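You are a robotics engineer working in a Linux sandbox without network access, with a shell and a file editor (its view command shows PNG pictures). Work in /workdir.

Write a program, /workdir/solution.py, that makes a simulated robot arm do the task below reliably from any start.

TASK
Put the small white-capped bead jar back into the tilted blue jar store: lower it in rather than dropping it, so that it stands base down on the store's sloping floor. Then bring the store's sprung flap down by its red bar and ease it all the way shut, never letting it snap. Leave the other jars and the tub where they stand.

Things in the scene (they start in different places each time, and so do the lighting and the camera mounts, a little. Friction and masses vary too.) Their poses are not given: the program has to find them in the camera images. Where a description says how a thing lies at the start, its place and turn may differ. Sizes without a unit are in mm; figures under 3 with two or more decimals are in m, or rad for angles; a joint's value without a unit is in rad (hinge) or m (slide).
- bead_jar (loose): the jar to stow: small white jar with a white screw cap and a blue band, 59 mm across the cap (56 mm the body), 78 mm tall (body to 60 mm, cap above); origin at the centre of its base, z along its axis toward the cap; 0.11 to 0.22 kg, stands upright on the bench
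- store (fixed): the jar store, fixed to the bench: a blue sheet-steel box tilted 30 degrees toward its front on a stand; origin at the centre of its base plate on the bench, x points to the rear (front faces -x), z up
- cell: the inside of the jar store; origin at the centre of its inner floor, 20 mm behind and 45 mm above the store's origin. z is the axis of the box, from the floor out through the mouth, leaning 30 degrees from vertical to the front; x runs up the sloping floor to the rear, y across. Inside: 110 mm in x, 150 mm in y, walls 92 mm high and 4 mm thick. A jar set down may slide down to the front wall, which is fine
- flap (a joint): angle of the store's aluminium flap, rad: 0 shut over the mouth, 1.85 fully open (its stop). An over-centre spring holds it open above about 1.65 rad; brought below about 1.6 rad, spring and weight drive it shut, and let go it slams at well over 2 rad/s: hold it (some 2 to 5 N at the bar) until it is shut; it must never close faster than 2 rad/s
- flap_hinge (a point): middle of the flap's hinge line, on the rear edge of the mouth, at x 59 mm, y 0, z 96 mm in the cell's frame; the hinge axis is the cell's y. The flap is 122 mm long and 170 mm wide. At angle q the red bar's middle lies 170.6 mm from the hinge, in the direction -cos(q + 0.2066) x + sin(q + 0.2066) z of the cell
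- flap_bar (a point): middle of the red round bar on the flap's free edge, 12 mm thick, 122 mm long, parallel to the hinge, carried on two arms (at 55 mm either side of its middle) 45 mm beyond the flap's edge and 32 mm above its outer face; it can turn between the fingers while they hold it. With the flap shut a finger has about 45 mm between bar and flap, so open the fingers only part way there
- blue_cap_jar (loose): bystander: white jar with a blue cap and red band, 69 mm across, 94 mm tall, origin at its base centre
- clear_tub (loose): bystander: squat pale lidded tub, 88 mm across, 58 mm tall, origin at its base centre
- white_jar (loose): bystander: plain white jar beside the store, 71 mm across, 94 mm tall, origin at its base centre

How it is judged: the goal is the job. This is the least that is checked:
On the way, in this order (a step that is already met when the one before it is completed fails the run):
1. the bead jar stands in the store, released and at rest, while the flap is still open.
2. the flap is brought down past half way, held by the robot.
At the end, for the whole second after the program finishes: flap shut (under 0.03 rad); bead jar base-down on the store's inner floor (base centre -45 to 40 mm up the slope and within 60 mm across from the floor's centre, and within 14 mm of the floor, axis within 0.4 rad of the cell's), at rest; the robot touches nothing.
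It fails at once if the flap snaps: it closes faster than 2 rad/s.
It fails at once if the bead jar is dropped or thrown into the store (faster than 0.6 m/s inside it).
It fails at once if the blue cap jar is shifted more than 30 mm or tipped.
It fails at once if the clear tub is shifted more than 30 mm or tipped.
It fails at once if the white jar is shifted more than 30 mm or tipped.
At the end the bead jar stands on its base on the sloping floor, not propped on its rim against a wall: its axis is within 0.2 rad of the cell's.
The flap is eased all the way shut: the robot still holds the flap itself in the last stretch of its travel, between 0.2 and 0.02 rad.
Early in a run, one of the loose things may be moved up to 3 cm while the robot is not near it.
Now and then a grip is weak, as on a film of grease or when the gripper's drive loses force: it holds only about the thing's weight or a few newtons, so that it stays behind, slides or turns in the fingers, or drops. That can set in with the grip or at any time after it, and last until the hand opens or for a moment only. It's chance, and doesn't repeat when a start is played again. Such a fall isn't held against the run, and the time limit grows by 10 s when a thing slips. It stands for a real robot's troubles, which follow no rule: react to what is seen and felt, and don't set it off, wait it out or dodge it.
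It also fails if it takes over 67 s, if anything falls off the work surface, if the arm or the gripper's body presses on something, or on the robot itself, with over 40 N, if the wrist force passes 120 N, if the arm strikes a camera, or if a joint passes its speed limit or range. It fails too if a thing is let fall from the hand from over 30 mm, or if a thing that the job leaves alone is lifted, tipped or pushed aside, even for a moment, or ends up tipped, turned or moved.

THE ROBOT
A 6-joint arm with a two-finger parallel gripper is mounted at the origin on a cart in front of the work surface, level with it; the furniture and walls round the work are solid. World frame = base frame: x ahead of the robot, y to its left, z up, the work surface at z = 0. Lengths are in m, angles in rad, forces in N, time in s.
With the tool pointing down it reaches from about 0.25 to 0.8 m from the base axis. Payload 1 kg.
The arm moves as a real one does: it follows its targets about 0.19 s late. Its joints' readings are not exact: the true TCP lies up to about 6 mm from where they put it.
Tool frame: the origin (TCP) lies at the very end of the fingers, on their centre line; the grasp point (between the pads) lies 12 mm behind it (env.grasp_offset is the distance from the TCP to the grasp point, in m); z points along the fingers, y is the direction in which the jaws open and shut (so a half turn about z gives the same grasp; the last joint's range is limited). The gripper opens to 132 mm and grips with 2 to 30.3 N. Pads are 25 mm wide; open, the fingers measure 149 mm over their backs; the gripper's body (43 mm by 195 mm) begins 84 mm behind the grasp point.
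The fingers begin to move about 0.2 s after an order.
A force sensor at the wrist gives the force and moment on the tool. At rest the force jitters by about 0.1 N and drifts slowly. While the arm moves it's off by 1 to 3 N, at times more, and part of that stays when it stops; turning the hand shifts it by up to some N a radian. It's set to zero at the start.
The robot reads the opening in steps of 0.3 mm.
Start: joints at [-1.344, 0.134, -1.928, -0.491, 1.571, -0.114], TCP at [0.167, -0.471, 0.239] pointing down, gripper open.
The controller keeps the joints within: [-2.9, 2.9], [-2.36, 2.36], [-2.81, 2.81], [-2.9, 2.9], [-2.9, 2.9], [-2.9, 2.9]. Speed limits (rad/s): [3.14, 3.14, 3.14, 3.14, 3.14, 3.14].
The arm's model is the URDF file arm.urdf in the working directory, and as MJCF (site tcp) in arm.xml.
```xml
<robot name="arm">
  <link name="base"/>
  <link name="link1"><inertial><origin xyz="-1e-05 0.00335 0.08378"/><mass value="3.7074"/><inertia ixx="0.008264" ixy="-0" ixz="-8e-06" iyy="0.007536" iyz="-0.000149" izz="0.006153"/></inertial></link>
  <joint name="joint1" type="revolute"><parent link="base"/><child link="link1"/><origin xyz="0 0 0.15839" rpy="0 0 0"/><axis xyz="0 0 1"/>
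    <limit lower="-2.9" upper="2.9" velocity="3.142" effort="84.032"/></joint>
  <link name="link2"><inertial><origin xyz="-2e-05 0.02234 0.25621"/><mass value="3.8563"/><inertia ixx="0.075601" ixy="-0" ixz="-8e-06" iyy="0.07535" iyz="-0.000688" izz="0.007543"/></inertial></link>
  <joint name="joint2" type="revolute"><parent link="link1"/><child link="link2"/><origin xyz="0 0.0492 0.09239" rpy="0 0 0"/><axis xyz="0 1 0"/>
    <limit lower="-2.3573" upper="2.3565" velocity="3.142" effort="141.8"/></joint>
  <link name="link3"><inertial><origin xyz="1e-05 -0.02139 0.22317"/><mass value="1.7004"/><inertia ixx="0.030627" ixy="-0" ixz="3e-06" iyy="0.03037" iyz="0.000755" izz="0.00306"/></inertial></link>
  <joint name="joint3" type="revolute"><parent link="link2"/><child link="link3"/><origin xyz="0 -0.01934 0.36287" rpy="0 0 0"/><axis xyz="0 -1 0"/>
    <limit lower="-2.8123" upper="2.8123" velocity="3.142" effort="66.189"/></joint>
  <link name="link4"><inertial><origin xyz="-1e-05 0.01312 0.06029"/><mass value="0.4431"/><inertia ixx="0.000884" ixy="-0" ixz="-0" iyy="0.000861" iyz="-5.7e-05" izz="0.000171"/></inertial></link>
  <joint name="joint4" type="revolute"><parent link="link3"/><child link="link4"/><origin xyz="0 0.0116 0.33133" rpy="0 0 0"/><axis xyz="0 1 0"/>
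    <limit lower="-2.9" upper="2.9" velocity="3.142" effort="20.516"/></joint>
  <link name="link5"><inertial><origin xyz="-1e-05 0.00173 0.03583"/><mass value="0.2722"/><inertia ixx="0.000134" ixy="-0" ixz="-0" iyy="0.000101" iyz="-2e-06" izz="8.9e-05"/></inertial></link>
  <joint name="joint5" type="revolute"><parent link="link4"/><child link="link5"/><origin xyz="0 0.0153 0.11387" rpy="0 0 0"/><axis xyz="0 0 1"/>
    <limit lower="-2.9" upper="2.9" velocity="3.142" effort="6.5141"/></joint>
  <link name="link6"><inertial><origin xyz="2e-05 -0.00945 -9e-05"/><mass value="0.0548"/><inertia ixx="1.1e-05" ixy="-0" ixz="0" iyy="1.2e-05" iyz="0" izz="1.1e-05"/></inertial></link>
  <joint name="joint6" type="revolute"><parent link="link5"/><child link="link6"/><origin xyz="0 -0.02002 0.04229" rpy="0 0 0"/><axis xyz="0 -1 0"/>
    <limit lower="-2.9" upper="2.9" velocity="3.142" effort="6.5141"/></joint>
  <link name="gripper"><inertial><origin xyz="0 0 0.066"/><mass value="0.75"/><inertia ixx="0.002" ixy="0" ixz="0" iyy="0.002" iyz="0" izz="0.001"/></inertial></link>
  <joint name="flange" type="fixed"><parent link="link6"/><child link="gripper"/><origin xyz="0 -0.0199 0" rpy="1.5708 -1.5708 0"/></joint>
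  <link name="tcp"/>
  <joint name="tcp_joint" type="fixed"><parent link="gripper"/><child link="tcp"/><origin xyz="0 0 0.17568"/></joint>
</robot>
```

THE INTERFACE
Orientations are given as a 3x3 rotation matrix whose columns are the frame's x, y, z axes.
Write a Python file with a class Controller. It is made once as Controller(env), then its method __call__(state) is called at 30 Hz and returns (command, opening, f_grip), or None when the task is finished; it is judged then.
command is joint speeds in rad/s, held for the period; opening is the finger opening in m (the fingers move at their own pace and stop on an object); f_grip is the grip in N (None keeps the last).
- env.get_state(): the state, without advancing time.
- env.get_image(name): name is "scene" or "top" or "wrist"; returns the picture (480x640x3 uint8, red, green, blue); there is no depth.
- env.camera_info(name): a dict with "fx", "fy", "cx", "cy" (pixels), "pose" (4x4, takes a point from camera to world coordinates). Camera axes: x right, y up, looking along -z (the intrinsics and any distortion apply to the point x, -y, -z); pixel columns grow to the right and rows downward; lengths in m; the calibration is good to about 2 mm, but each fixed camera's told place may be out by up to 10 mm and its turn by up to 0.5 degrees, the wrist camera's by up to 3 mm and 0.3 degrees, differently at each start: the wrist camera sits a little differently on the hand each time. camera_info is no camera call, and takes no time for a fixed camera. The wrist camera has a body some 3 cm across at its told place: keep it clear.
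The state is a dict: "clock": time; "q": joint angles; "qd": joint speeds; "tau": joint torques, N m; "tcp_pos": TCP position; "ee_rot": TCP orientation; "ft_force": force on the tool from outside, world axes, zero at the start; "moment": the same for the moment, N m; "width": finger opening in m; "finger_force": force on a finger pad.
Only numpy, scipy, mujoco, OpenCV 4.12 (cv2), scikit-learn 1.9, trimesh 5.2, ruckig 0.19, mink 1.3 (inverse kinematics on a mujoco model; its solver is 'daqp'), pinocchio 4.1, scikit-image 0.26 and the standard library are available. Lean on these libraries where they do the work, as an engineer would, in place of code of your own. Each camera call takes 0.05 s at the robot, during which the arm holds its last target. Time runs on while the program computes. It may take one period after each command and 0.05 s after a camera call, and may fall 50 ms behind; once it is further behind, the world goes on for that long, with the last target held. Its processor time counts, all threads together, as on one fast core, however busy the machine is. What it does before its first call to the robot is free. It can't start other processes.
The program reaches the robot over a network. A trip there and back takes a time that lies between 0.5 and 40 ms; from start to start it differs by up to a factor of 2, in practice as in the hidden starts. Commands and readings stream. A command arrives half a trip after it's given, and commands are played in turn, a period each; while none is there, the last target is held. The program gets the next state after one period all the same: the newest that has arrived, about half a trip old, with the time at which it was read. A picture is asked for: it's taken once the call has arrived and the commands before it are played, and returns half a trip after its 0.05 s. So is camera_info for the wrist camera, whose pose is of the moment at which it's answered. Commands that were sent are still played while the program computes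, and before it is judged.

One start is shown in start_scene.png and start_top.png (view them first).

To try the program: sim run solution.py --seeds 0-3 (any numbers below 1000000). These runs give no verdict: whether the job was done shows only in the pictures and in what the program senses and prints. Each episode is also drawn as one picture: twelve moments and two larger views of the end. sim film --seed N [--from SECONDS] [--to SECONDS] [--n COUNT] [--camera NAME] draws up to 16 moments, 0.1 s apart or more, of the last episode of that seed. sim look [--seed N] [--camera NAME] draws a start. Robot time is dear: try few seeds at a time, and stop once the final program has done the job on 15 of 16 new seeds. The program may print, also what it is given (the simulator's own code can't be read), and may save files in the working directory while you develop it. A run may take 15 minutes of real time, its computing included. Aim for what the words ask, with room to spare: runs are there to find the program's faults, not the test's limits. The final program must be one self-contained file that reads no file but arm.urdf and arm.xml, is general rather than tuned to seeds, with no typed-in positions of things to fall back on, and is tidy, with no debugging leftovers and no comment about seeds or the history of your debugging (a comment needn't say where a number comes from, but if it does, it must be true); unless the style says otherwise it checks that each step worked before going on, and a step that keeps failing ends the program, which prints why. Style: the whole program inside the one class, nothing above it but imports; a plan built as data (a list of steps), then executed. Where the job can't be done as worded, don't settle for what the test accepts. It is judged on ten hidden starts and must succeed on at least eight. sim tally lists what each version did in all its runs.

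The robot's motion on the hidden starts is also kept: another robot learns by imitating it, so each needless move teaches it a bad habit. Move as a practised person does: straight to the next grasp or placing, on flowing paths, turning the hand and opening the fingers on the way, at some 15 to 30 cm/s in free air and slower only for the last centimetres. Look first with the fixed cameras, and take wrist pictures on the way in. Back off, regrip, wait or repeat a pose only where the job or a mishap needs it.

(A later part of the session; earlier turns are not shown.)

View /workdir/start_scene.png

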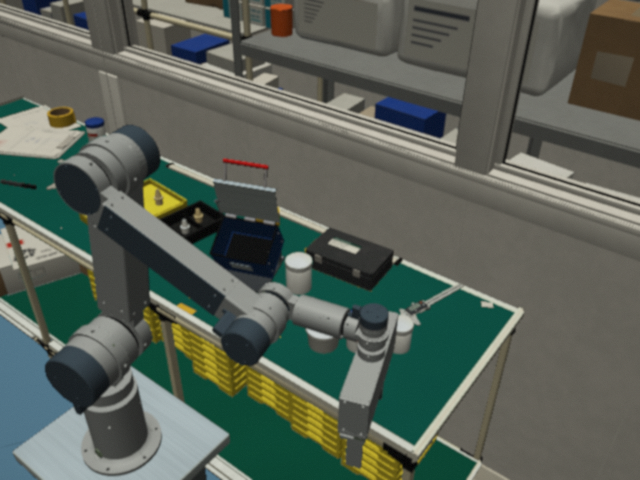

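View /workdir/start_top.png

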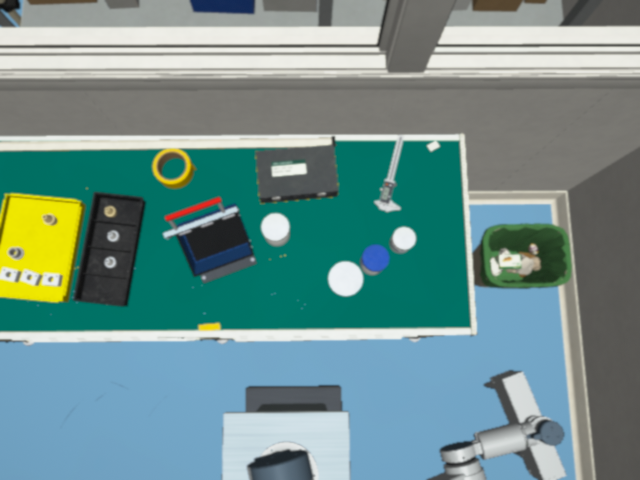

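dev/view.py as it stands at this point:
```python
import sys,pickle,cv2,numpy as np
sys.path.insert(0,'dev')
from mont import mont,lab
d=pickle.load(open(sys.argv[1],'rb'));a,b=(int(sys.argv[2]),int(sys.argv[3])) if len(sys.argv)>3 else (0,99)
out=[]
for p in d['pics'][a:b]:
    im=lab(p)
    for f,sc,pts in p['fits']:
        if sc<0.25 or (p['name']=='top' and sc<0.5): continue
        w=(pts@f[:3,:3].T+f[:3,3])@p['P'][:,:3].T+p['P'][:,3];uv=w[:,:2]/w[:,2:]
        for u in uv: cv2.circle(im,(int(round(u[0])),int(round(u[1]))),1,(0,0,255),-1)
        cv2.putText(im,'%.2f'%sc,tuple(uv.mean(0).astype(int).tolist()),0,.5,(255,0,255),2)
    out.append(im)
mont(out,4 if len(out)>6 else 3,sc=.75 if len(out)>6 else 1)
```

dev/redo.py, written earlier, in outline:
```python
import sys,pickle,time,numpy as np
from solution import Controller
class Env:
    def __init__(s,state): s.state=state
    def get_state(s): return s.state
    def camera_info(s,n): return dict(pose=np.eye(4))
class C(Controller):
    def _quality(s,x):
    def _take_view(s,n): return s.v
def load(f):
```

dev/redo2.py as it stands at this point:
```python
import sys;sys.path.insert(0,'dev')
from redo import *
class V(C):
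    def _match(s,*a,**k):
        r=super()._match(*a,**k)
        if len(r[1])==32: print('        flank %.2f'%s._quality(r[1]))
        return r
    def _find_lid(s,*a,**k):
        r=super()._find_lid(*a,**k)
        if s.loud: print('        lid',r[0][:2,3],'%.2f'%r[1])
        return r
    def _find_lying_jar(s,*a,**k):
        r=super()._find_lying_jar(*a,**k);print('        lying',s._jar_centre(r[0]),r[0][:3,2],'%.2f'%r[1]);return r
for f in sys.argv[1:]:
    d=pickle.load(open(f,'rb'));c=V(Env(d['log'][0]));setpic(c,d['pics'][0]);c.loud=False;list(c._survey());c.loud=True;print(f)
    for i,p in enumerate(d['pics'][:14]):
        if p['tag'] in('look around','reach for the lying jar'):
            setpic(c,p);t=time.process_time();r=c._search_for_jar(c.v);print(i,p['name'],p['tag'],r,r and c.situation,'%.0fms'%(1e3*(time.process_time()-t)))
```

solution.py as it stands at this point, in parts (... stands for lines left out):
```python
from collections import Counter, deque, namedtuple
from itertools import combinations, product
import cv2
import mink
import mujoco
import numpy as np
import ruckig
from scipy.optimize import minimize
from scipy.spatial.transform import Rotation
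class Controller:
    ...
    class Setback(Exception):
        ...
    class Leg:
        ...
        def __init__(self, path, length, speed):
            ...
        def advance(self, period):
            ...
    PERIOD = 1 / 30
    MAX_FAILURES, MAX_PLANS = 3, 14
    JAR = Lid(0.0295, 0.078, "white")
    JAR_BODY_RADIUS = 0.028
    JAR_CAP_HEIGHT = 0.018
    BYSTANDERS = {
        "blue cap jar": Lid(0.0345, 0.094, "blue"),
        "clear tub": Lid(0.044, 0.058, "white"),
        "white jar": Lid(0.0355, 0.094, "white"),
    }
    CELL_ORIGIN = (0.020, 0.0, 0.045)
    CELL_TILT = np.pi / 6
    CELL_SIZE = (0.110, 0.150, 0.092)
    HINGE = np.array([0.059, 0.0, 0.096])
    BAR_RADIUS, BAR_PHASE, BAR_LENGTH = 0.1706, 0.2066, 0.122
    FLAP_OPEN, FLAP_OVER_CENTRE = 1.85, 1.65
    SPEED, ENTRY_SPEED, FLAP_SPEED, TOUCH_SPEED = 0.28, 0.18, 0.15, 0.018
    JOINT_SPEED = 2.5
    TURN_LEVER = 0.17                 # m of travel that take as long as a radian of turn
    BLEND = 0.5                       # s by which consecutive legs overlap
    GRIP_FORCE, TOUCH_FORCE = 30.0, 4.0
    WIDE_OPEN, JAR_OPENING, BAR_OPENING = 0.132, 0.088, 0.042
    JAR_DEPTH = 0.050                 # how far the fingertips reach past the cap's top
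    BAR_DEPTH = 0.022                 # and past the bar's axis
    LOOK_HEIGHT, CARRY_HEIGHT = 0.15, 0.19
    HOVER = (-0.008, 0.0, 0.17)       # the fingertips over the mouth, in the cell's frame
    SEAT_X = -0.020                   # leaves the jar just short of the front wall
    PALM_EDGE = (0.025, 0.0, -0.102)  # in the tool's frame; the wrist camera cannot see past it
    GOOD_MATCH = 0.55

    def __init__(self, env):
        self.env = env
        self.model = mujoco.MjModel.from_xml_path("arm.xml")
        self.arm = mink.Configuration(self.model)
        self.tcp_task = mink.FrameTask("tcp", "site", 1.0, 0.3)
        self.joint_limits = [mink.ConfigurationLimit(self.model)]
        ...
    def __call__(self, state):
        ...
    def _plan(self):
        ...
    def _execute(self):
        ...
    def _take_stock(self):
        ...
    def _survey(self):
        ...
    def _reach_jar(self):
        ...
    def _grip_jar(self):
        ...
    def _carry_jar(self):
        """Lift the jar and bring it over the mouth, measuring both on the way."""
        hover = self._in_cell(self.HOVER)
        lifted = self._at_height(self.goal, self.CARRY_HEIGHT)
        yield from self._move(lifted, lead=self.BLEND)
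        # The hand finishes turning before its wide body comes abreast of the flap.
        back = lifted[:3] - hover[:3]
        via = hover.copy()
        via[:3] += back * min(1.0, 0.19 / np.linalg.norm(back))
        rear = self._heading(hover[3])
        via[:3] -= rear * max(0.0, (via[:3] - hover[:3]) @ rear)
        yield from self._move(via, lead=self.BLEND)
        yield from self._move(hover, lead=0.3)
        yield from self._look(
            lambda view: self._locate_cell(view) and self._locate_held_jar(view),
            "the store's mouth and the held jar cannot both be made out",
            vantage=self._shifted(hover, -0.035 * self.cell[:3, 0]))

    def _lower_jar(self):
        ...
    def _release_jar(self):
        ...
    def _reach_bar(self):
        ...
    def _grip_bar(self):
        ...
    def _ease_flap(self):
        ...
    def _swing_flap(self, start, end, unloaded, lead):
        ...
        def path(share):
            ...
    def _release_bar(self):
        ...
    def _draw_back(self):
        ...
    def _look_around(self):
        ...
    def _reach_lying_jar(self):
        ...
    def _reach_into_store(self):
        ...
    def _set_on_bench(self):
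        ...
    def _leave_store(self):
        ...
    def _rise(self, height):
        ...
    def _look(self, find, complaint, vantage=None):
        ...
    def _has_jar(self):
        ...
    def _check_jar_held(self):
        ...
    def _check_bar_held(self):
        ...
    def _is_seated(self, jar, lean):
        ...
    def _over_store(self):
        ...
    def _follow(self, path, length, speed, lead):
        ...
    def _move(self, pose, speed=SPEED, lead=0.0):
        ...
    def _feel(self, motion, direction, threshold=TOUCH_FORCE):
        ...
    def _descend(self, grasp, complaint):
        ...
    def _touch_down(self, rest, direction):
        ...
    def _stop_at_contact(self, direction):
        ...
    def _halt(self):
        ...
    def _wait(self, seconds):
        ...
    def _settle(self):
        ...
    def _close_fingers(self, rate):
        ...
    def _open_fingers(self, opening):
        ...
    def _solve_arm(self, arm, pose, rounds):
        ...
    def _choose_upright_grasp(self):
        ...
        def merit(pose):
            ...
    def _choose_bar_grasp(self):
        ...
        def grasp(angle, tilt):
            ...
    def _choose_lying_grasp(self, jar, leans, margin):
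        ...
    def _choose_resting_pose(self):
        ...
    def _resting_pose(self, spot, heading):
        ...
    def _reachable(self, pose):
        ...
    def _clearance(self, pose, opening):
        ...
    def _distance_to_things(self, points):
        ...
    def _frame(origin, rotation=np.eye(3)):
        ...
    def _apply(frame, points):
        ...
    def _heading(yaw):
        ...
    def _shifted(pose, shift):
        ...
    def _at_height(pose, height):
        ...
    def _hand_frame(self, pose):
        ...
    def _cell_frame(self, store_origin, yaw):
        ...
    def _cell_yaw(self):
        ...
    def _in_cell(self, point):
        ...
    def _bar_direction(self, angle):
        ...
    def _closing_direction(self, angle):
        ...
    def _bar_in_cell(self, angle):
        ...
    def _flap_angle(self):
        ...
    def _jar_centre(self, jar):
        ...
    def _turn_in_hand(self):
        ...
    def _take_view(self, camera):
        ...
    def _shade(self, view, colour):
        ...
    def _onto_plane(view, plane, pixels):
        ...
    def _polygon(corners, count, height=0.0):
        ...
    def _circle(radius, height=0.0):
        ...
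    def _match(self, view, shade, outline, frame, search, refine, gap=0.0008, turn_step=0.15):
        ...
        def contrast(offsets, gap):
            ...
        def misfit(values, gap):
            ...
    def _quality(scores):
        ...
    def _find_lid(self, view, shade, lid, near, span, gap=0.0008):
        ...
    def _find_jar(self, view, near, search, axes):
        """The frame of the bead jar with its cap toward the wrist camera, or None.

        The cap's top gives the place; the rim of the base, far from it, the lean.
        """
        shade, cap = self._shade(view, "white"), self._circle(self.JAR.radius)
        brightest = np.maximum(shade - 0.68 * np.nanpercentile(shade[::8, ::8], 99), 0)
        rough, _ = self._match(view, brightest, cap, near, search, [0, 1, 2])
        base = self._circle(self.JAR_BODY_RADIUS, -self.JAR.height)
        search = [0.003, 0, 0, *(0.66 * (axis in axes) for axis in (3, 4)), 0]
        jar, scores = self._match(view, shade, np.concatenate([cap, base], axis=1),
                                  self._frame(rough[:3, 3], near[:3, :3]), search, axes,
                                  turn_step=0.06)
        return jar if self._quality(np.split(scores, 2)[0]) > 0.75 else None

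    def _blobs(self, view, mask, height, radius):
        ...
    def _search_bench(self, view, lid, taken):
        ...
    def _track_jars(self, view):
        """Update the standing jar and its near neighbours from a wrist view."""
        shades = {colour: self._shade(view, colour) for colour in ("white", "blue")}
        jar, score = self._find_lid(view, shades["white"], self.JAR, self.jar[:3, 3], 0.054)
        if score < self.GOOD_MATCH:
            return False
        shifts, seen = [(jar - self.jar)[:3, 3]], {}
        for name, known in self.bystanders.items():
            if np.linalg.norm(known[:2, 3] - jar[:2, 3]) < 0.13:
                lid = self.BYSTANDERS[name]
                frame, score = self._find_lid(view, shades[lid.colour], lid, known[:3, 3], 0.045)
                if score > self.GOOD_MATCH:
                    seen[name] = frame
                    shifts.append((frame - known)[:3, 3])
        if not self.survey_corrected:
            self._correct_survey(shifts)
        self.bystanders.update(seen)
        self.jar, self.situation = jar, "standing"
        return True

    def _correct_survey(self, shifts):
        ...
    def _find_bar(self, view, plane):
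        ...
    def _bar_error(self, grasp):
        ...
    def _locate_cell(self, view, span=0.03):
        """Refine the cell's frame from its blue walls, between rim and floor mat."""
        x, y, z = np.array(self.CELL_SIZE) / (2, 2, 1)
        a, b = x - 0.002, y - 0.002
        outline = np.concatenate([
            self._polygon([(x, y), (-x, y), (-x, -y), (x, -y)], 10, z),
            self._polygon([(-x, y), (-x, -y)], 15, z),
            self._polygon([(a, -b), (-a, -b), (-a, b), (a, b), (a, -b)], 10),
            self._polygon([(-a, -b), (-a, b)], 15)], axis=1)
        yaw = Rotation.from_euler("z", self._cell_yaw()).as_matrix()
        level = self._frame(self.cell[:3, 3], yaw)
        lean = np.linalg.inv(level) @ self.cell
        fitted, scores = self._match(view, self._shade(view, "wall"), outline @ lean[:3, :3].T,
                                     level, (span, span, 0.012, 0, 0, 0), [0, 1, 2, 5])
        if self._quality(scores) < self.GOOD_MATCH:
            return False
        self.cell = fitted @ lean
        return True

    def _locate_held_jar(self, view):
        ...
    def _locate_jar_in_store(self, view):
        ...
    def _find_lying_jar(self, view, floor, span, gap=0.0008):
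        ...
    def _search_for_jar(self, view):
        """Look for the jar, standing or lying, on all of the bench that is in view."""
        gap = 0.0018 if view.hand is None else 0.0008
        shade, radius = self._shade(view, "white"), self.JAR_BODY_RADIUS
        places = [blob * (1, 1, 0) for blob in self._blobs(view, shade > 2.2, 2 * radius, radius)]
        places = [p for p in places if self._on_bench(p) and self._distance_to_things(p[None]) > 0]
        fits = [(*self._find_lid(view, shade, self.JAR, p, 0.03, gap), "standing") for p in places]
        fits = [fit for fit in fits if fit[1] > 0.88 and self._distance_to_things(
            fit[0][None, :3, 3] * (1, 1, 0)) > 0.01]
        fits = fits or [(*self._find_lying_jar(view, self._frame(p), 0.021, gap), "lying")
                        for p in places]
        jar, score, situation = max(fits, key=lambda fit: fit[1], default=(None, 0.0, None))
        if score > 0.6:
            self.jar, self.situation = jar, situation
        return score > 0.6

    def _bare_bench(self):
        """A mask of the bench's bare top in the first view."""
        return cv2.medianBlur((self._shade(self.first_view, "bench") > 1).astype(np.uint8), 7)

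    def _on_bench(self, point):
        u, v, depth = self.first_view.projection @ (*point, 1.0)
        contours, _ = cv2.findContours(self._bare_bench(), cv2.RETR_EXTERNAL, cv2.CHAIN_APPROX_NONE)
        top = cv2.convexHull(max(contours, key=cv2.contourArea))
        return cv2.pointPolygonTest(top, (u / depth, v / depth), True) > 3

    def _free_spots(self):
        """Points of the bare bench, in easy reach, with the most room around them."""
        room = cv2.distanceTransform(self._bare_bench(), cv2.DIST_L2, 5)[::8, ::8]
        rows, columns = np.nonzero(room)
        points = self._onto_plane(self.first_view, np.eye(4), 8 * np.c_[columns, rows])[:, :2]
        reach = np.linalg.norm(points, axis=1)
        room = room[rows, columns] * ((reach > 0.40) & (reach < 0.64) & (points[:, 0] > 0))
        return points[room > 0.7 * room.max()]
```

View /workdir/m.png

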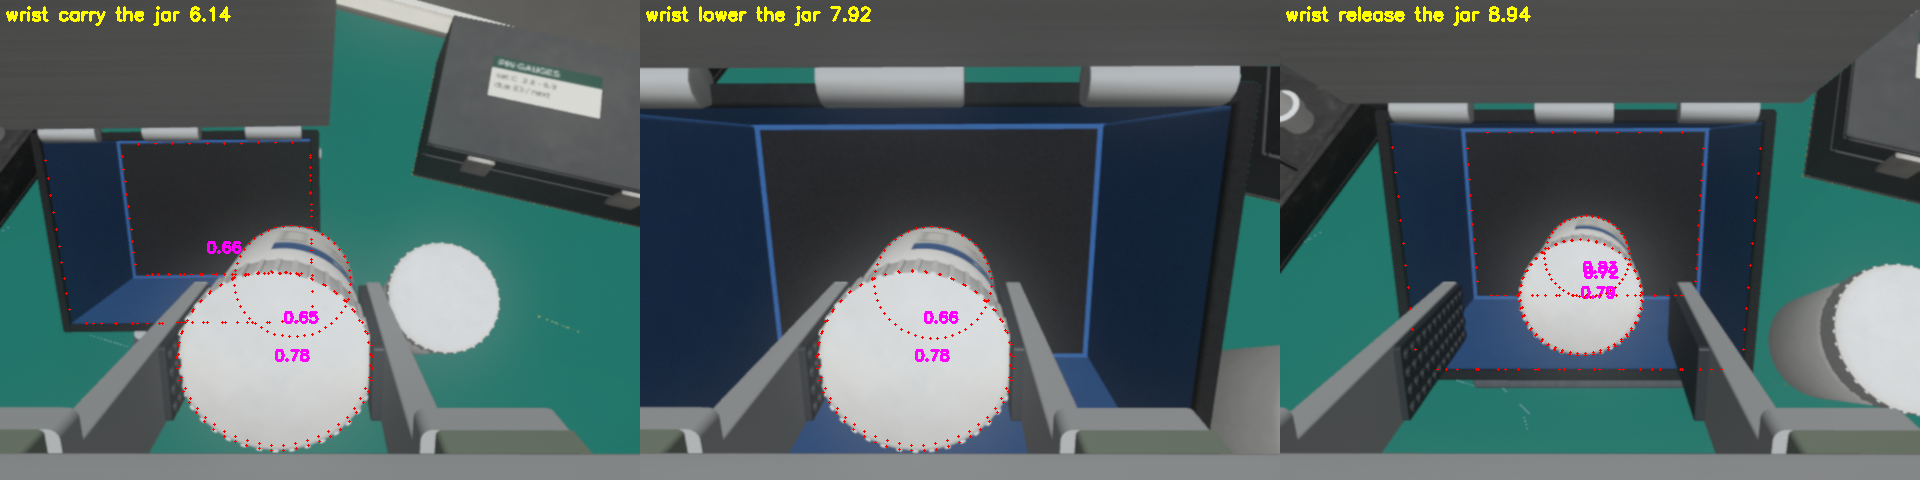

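```bash
cd /workdir; sed -i 's/yield from self._move(hover, lead=0.3)/yield from self._move(hover, lead=0.25)/' solution.py; sim run solution.py --seeds 2000-2007 | grep -v picture
```

```text
seed 2000: ran (17.47 s)
  peaks (forces smoothed over 0.04 s; joint_speed as a share of its limit): {'wrist_N': 21.25, 'joint_speed': 0.56}
  printed:
    The jar stands in the store and the flap is shut.
seed 2001: ran (16.87 s)
  peaks (forces smoothed over 0.04 s; joint_speed as a share of its limit): {'wrist_N': 25.17, 'joint_speed': 0.56}
  printed:
    The jar stands in the store and the flap is shut.
seed 2002: ran (17.34 s)
  peaks (forces smoothed over 0.04 s; joint_speed as a share of its limit): {'wrist_N': 23.31, 'joint_speed': 0.53}
  printed:
    The jar stands in the store and the flap is shut.
seed 2003: ran (17.2 s)
  peaks (forces smoothed over 0.04 s; joint_speed as a share of its limit): {'wrist_N': 24.28, 'joint_speed': 0.58}
  printed:
    The jar stands in the store and the flap is shut.
seed 2004: ran (16.67 s)
  peaks (forces smoothed over 0.04 s; joint_speed as a share of its limit): {'wrist_N': 27.36, 'joint_speed': 0.57}
  printed:
    The jar stands in the store and the flap is shut.
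seed 2005: ran (17.37 s)
  peaks (forces smoothed over 0.04 s; joint_speed as a share of its limit): {'wrist_N': 25.41, 'joint_speed': 0.55}
  printed:
    The jar stands in the store and the flap is shut.
seed 2006: ran (17.04 s)
  peaks (forces smoothed over 0.04 s; joint_speed as a share of its limit): {'wrist_N': 26.15, 'joint_speed': 0.56}
  printed:
    The jar stands in the store and the flap is shut.
seed 2007: ran (17.02 s)
  peaks (forces smoothed over 0.04 s; joint_speed as a share of its limit): {'wrist_N': 25.55, 'joint_speed': 0.56}
  printed:
    The jar stands in the store and the flap is shut.
8 run
```

```bash
cd /workdir; sim run solution.py --seeds 2008-2015 | grep -v picture; sim tally solution.py | tail -2; python - <<'E'
import cv2,glob,numpy as np,subprocess
fs=sorted(glob.glob('pics/film_*_20[01][0-9].png'),key=lambda f:f[-8:]);out=[]
for f in fs:
    s=f[-8:-4];e=cv2.imread(f)[675:]
    l=subprocess.run(['sim','film','--seed',s,'--from','9.6','--to','9.7','--n','1','--camera','wrist'],capture_output=True,text=True).stdout.split()[-1]
    a=cv2.imread(l);a=a[:,:int(a.shape[0]*4/3)]
    t=np.hstack([cv2.resize(a,(293,220)),e[110:330,690:1080],cv2.resize(e[:,:600],(293,220))]);cv2.putText(t,s,(3,35),0,.6,(0,255,255),2);out.append(t)
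cv2.imwrite('m.png',np.hstack([np.vstack(out[:8]),np.vstack(out[8:])]))
E
```

View /workdir/m.png

```text
seed 2008: ran (16.97 s)
  peaks (forces smoothed over 0.04 s; joint_speed as a share of its limit): {'wrist_N': 23.02, 'joint_speed': 0.53}
  printed:
    The jar stands in the store and the flap is shut.
seed 2009: ran (17.41 s)
  peaks (forces smoothed over 0.04 s; joint_speed as a share of its limit): {'wrist_N': 24.9, 'joint_speed': 0.54}
  printed:
    The jar stands in the store and the flap is shut.
seed 2010: ran (17.07 s)
  peaks (forces smoothed over 0.04 s; joint_speed as a share of its limit): {'wrist_N': 24.41, 'joint_speed': 0.54}
  printed:
    The jar stands in the store and the flap is shut.
seed 2011: ran (17.74 s)
  peaks (forces smoothed over 0.04 s; joint_speed as a share of its limit): {'wrist_N': 24.77, 'joint_speed': 0.54}
  printed:
    The jar stands in the store and the flap is shut.
seed 2012: ran (27.87 s)
  peaks (forces smoothed over 0.04 s; joint_speed as a share of its limit): {'wrist_N': 23.42, 'joint_speed': 0.53}
  printed:
    'carry the jar' failed: the store's mouth and the held jar cannot both be made out.
    The jar stands in the store and the flap is shut.
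seed 2013: ran (17.34 s)
  peaks (forces smoothed over 0.04 s; joint_speed as a share of its limit): {'wrist_N': 24.29, 'joint_speed': 0.53}
  printed:
    The jar stands in the store and the flap is shut.
seed 2014: ran (17.62 s)
  peaks (forces smoothed over 0.04 s; joint_speed as a share of its limit): {'wrist_N': 27.52, 'joint_speed': 0.55}
  printed:
    The jar stands in the store and the flap is shut.
seed 2015: ran (24.63 s)
  peaks (forces smoothed over 0.04 s; joint_speed as a share of its limit): {'wrist_N': 24.2, 'joint_speed': 0.56}
  printed:
    'carry the jar' failed: the jar is not in the fingers.
    The jar stands in the store and the flap is shut.
8 run
version 18, dev/t.py: 1 runs, on seeds 1011; peak wrist force 27 N, highest fall 0 mm, largest shift of a thing to be left alone 0 mm
version 19, solution.py as it stands: 16 runs, on seeds 2000-2015; peak wrist force 28 N, highest fall 1 mm, largest shift of a thing to be left alone 0 mm
```

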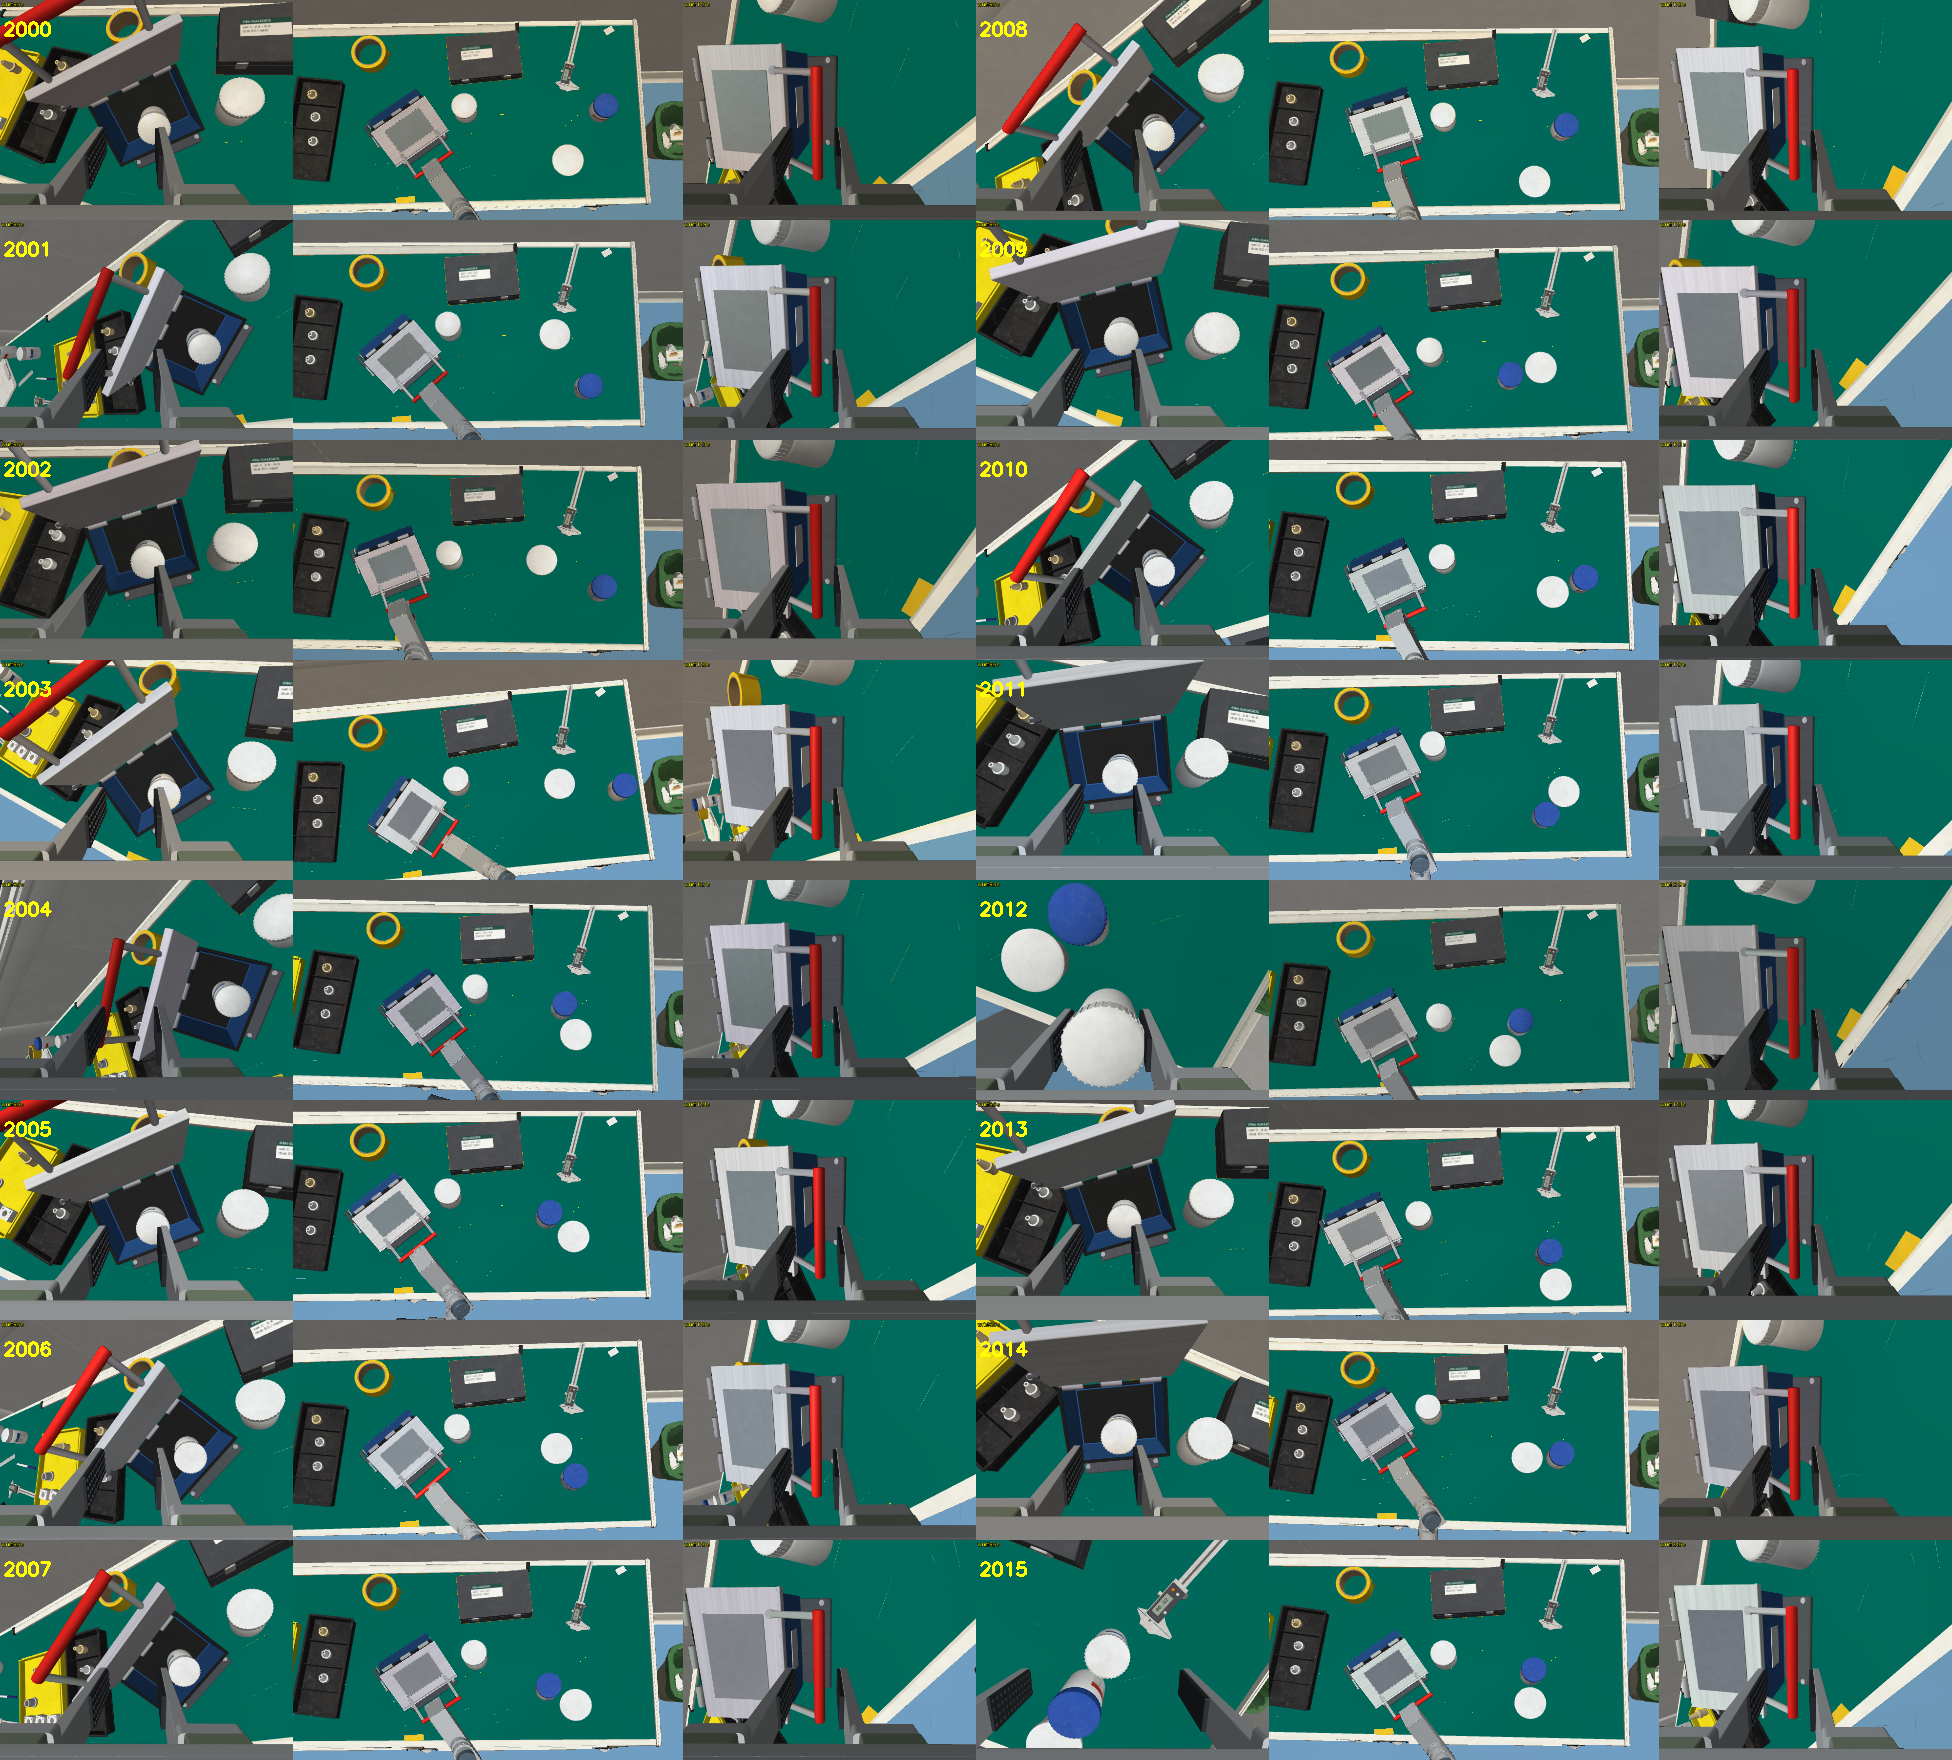

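```bash
cd /workdir; sim film --seed 2012 --from 3.2 --to 20.5 --n 16 --camera wrist; sim film --seed 2015 --from 3.0 --to 17.5 --n 16 --camera wrist; sim run dev/t.py --seeds 2012-2012 >/dev/null; true
```

```text
picture: /workdir/pics/part_20_2012.png
picture: /workdir/pics/part_21_2015.png
```

View /workdir/pics/part_20_2012.png

View /workdir/pics/part_21_2015.png

```bash
cd /workdir; f=$(ls -t data/run_* | head -1); OMP_NUM_THREADS=1 python dev/redo.py $f; python dev/view.py $f 1 7
```

View /workdir/m.png

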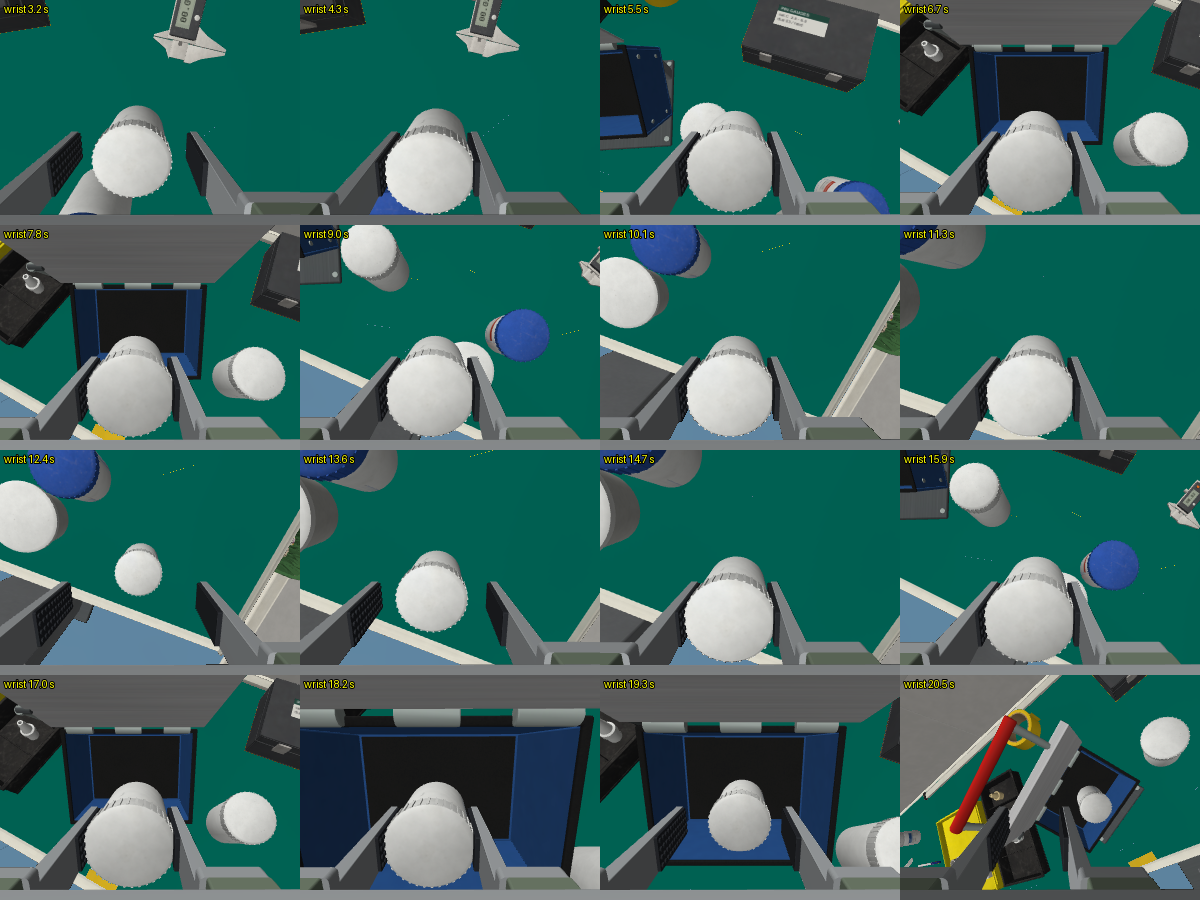

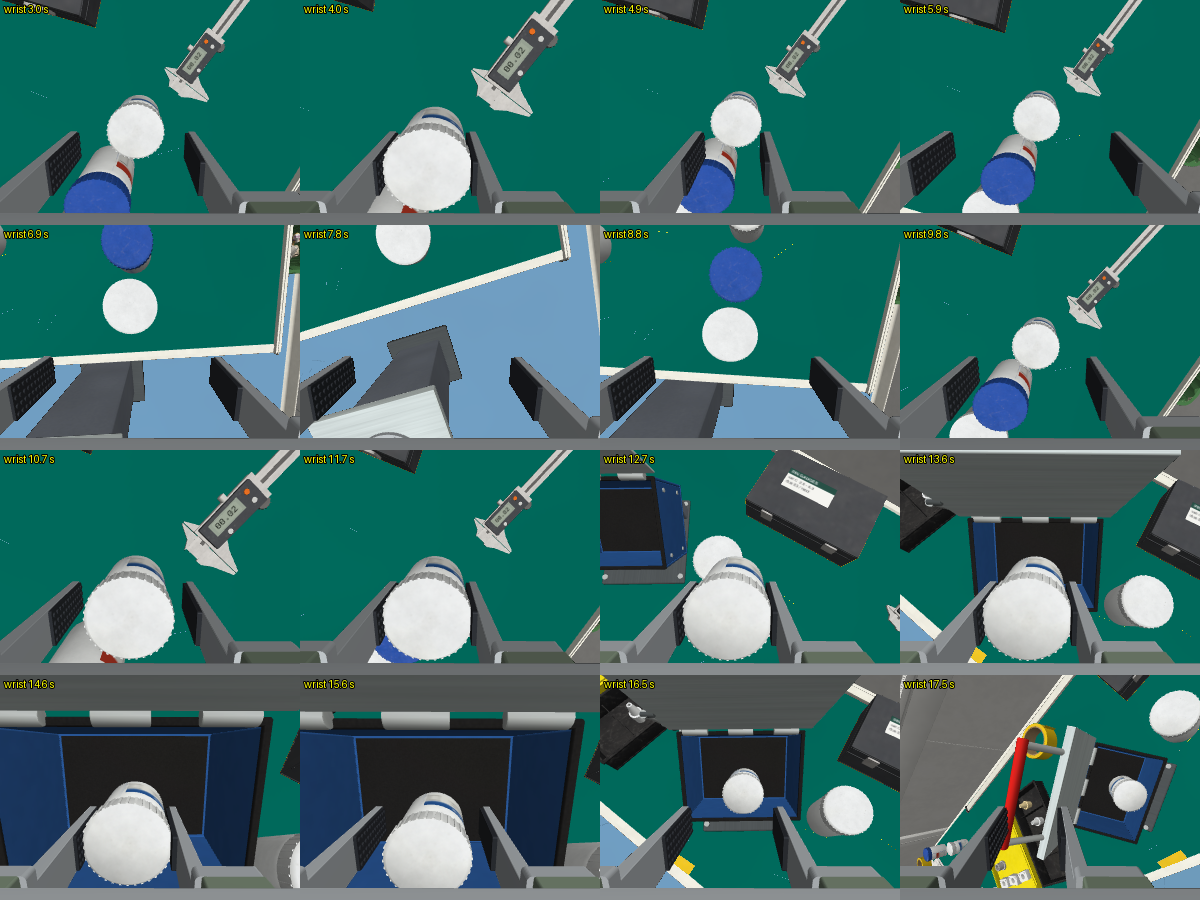

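```text
data/run_16219892.pkl
2       cell True [549.152 236.804  43.459] 0.471 0.57 25ms
2 carry the jar False [  0.   0. -50.] -0.000 q0.73 44ms
3       cell True [549.322 235.986  41.695] 0.472 0.94 18ms
3 carry the jar False [  0.   0. -50.] -0.000 q0.73 45ms
4 set the jar on the bench False [  0.   0. -50.] -0.000 q0.74 42ms
7       cell True [551.299 240.06   39.02 ] 0.481 0.67 21ms
7 carry the jar True [ -2.472  -1.407 -42.554] -0.009 q0.75 21ms
8 lower the jar False [ -2.472  -1.407 -42.554] -0.009 q0.75 41ms
9       cell True [547.692 235.208  43.183] 0.478 0.87 17ms
9 release the jar True stowed [-25.308   3.059  78.732] [ 0.009 -0.009  1.   ] q0.82 39ms
```

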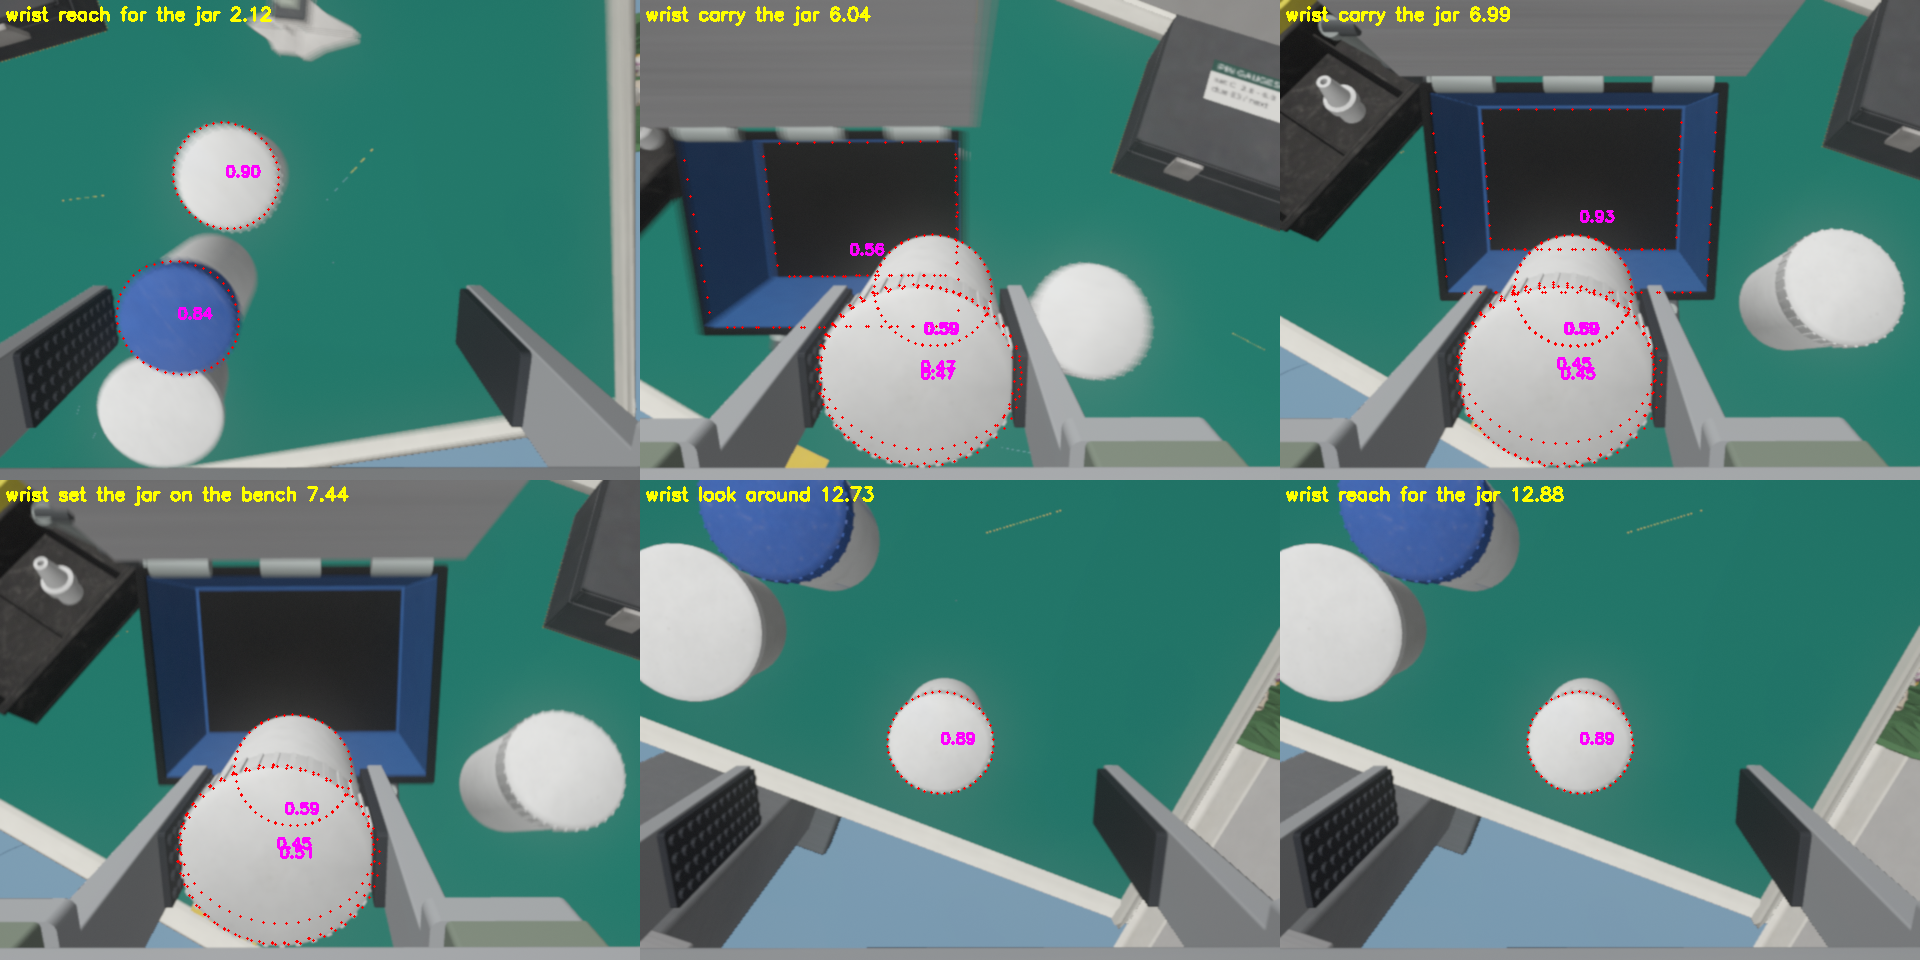

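```bash
cd /workdir; python - <<'E'
s=open('solution.py').read()
def rep(a,b,n=1):
    global s
    assert s.count(a)==1,a
    s=s.replace(a,b)
rep('''        return jar if self._quality(np.split(scores, 2)[0]) > 0.75 else None
''','''        # Judge by the silhouette: whether the cap's nearer edge shows depends on the light.
        eye = (np.linalg.inv(self.hand_in_camera @ np.linalg.inv(view.hand) @ jar))[:3, 3]
        nearer = cap[1] @ (cap[0] - eye).T.diagonal() if False else ((cap[0] - eye) * cap[1]).sum(1)
        silhouette = np.r_[nearer < 0.005, nearer > 0.01]
        return jar if np.nanmean(scores[silhouette]) > 0.75 else None
'''.replace("cap[1] @ (cap[0] - eye).T.diagonal() if False else ","").replace("(np.linalg.inv(self.hand_in_camera @ np.linalg.inv(view.hand) @ jar))","np.linalg.inv(self.hand_in_camera @ np.linalg.inv(view.hand) @ jar)").replace("np.nanmean(scores[silhouette])","self._quality(scores[silhouette])"))
rep('''        gap = 0.0018 if view.hand is None else 0.0008
''','''        gap, round_enough = (0.0018, 0.88) if view.hand is None else (0.0008, 0.7)
''')
rep('''        places = [blob * (1, 1, 0) for blob in self._blobs(view, shade > 2.2, 2 * radius, radius)]
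        places = [p for p in places if self._on_bench(p) and self._distance_to_things(p[None]) > 0]
        fits = [(*self._find_lid(view, shade, self.JAR, p, 0.03, gap), "standing") for p in places]
        fits = [fit for fit in fits if fit[1] > 0.88 and self._distance_to_things(
            fit[0][None, :3, 3] * (1, 1, 0)) > 0.01]
''','''        blobs = self._blobs(view, shade > 2.2, 2 * radius, radius)
        places = [p * (1, 1, 0) for p in (self._jar_centre(self.jar), *blobs) if self._is_free(p)]
        fits = [(*self._find_lid(view, shade, self.JAR, p, 0.03, gap), "standing") for p in places]
        fits = [fit for fit in fits if fit[1] > round_enough and self._is_free(fit[0][:3, 3])]
''')
rep('''    def _on_bench(self, point):
        u, v, depth = self.first_view.projection @ (*point, 1.0)
''','''    def _is_free(self, point):
        """Whether a point is over the bench, and not over the store or a bystander."""
        foot = point * (1, 1, 0)
        u, v, depth = self.first_view.projection @ (*foot, 1.0)
''')
rep('''        return cv2.pointPolygonTest(top, (u / depth, v / depth), True) > 3''','''        return (cv2.pointPolygonTest(top, (u / depth, v / depth), True) > 3
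                and self._distance_to_things(foot[None]) > 0.003)''')
rep("room > 0.7 * room.max()","room > 0.6 * room.max()")
rep("self._move(hover, lead=0.25)","self._move(hover, lead=0.2)")
rep('''        if self._quality(scores) < self.GOOD_MATCH:
            return False
        self.cell''','''        if self._quality(scores) < 0.5:
            return False
        self.cell''')
rep("    GOOD_MATCH = 0.55\n","    LID_MATCH = 0.55                  # the least score of a lid in a wrist view\n")
s=s.replace("self.GOOD_MATCH","self.LID_MATCH")
open('solution.py','w').write(s)
E
grep -n "LID_MATCH" solution.py; grep -n -A5 "Judge by" solution.py; OMP_NUM_THREADS=1 python dev/redo.py data/run_*.pkl | grep -v cell | awk '/^data/{f=substr($0,10,8);next}{print f,$0}' | sed 's/the jar//' | sort -t q -k2 | awk '{print}' | (head -32; echo ...; wc -l)
OMP_NUM_THREADS=1 python - <<'E'
import sys,glob;sys.path.insert(0,'dev')
from redo import *
print('negatives: empty store'); d,c=load('data/run_15287861.pkl')
for i in(3,5): setpic(c,d['pics'][i]);print(c._locate_jar_in_store(c.v),c.q)
E
OMP_NUM_THREADS=1 python dev/redo2.py data/run_15260090.pkl data/run_15641239.pkl data/run_15508505.pkl data/run_15227398.pkl data/run_16219892.pkl data/run_15287861.pkl| grep -E "^[0-9d]|lid.* 0\.[5-9][0-9]$"
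```

```text
82:    LID_MATCH = 0.55                  # the least score of a lid in a wrist view
875:        if score < self.LID_MATCH:
882:                if score > self.LID_MATCH:
844:        # Judge by the silhouette: whether the cap's nearer edge shows depends on the light.
845-        eye = np.linalg.inv(self.hand_in_camera @ np.linalg.inv(view.hand) @ jar)[:3, 3]
846-        nearer = ((cap[0] - eye) * cap[1]).sum(1)
847-        silhouette = np.r_[nearer < 0.005, nearer > 0.01]
848-        return jar if self._quality(scores[silhouette]) > 0.75 else None
849-
15260090 16 set  on the bench False [-39.   0. -14.] 1.571 q0.24 49ms
15302675 4 release  False None [-158.778 -432.861  132.835] [0.5   0.    0.866] q0.26 333ms
14807772 10 carry  False [ -0.  -0. -47.] -0.000 q0.26 44ms
15129129 4 release  False None [-214.67  -466.908  168.24 ] [0.5   0.    0.866] q0.31 329ms
15127337 4 release  False None [-271.356 -422.392  200.697] [0.5   0.    0.866] q0.31 343ms
15227398 6 release  False None [-160.337 -324.048  134.245] [ 0.5   -0.     0.866] q0.32 342ms
14807772 12 release  False None [-106.511  -74.966  105.852] [0.5   0.    0.866] q0.33 331ms
15127276 3 lower  False [ -3.618  -2.153 -41.619] -0.011 q0.33 44ms
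15227398 5 lower  False [ -2.912  -0.132 -36.176] -0.118 q0.33 44ms
14786906 4 release  False None [-423.89  -272.611  292.275] [0.5   0.    0.866] q0.34 327ms
14807772 4 release  False None [-136.459 -496.443  123.267] [0.5   0.    0.866] q0.34 332ms
15525279 4 release  False None [ -53.044 -281.552   73.947] [0.5   0.    0.866] q0.35 321ms
15641239 10 release  False None [-130.296 -334.883  121.012] [0.5   0.    0.866] q0.35 336ms
16051008 4 release  False None [-122.013 -441.881  117.12 ] [0.5   0.    0.866] q0.35 336ms
15127337 3 lower  False [ -1.044  -0.554 -40.298] -0.018 q0.35 43ms
16219892 9 release  False None [-267.514 -417.57   194.731] [ 0.5   -0.     0.866] q0.36 318ms
15544160 4 release  False None [-159.648 -432.446  133.228] [0.5   0.    0.866] q0.36 331ms
15127998 4 release  False None [-293.503 -304.079  212.493] [0.5   0.    0.866] q0.37 327ms
15127276 4 release  False None [-215.515 -359.538  170.574] [ 0.5   -0.     0.866] q0.37 334ms
14970747 4 release  False None [-264.049 -354.924  195.15 ] [ 0.5   -0.     0.866] q0.37 353ms
16219892 8 lower  False [ -2.472  -1.407 -42.554] -0.009 q0.37 37ms
16219892 7 carry  False [ -0.   0. -50.] -0.000 q0.37 39ms
16219892 4 set  on the bench False [  0.   0. -50.] -0.000 q0.38 38ms
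16219892 3 carry  False [  0.   0. -50.] -0.000 q0.38 40ms
16219892 2 carry  False [  0.   0. -50.] -0.000 q0.38 41ms
15260090 5 set  on the bench False [-39.   0. -14.] 1.571 q0.39 45ms
15610374 4 release  False None [-175.93  -506.482  141.187] [0.5   0.    0.866] q0.40 320ms
15260090 6 set  on the bench False [-39.   0. -14.] 1.571 q0.40 44ms
15260090 11 set  on the bench False [-39.  -0. -14.] 1.571 q0.40 47ms
15260090 10 set  on the bench False [-39.  -0. -14.] 1.571 q0.40 48ms
15260090 15 set  on the bench False [-39.   0. -14.] 1.571 q0.41 45ms
15508505 10 release  False None [-161.783 -247.442  139.656] [ 0.5   -0.     0.866] q0.42 323ms
...
41
negatives: empty store
False 0.19516968727111816
False 0.2004908323287964
data/run_15260090.pkl
2 wrist look around True lying 75ms
        lid [ 0.536 -0.062] 0.78
        lid [ 0.536 -0.062] 0.78
3 top look around True lying 172ms
4 wrist reach for the lying jar True lying 77ms
7 wrist look around True lying 83ms
        lid [ 0.516 -0.056] 0.72
        lid [ 0.517 -0.081] 0.78
8 top look around True lying 173ms
9 wrist reach for the lying jar True lying 77ms
12 wrist look around True lying 84ms
        lid [ 0.515 -0.055] 0.73
        lid [ 0.516 -0.081] 0.78
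13 top look around True lying 182ms
data/run_15641239.pkl
        lid [ 0.469 -0.285] 0.50
2 wrist look around True lying 135ms
3 wrist reach for the lying jar True lying 111ms
4 wrist look around True lying 67ms
5 wrist reach for the lying jar True lying 101ms
        lid [ 0.584 -0.116] 0.97
        lid [ 0.584 -0.116] 0.97
6 wrist look around True standing 37ms
data/run_15508505.pkl
2 wrist look around True lying 105ms
3 wrist reach for the lying jar True lying 74ms
4 wrist look around True lying 85ms
5 wrist reach for the lying jar True lying 115ms
        lid [ 0.502 -0.123] 0.91
        lid [ 0.502 -0.123] 0.91
6 wrist look around True standing 43ms
data/run_15227398.pkl
        lid [ 0.53  -0.111] 0.98
        lid [ 0.53  -0.111] 0.98
2 wrist look around True standing 38ms
data/run_16219892.pkl
        lid [ 0.447 -0.287] 0.89
5 wrist look around True standing 38ms
data/run_15287861.pkl
3 wrist look around False False 244ms
4 top look around False False 89ms
5 wrist look around False False 215ms
6 wrist look around False False 186ms
7 top look around False False 90ms
8 wrist look around False False 127ms
9 wrist look around False False 184ms
10 top look around False False 92ms
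11 wrist look around False False 187ms
12 wrist look around False False 152ms
13 top look around False False 89ms
```

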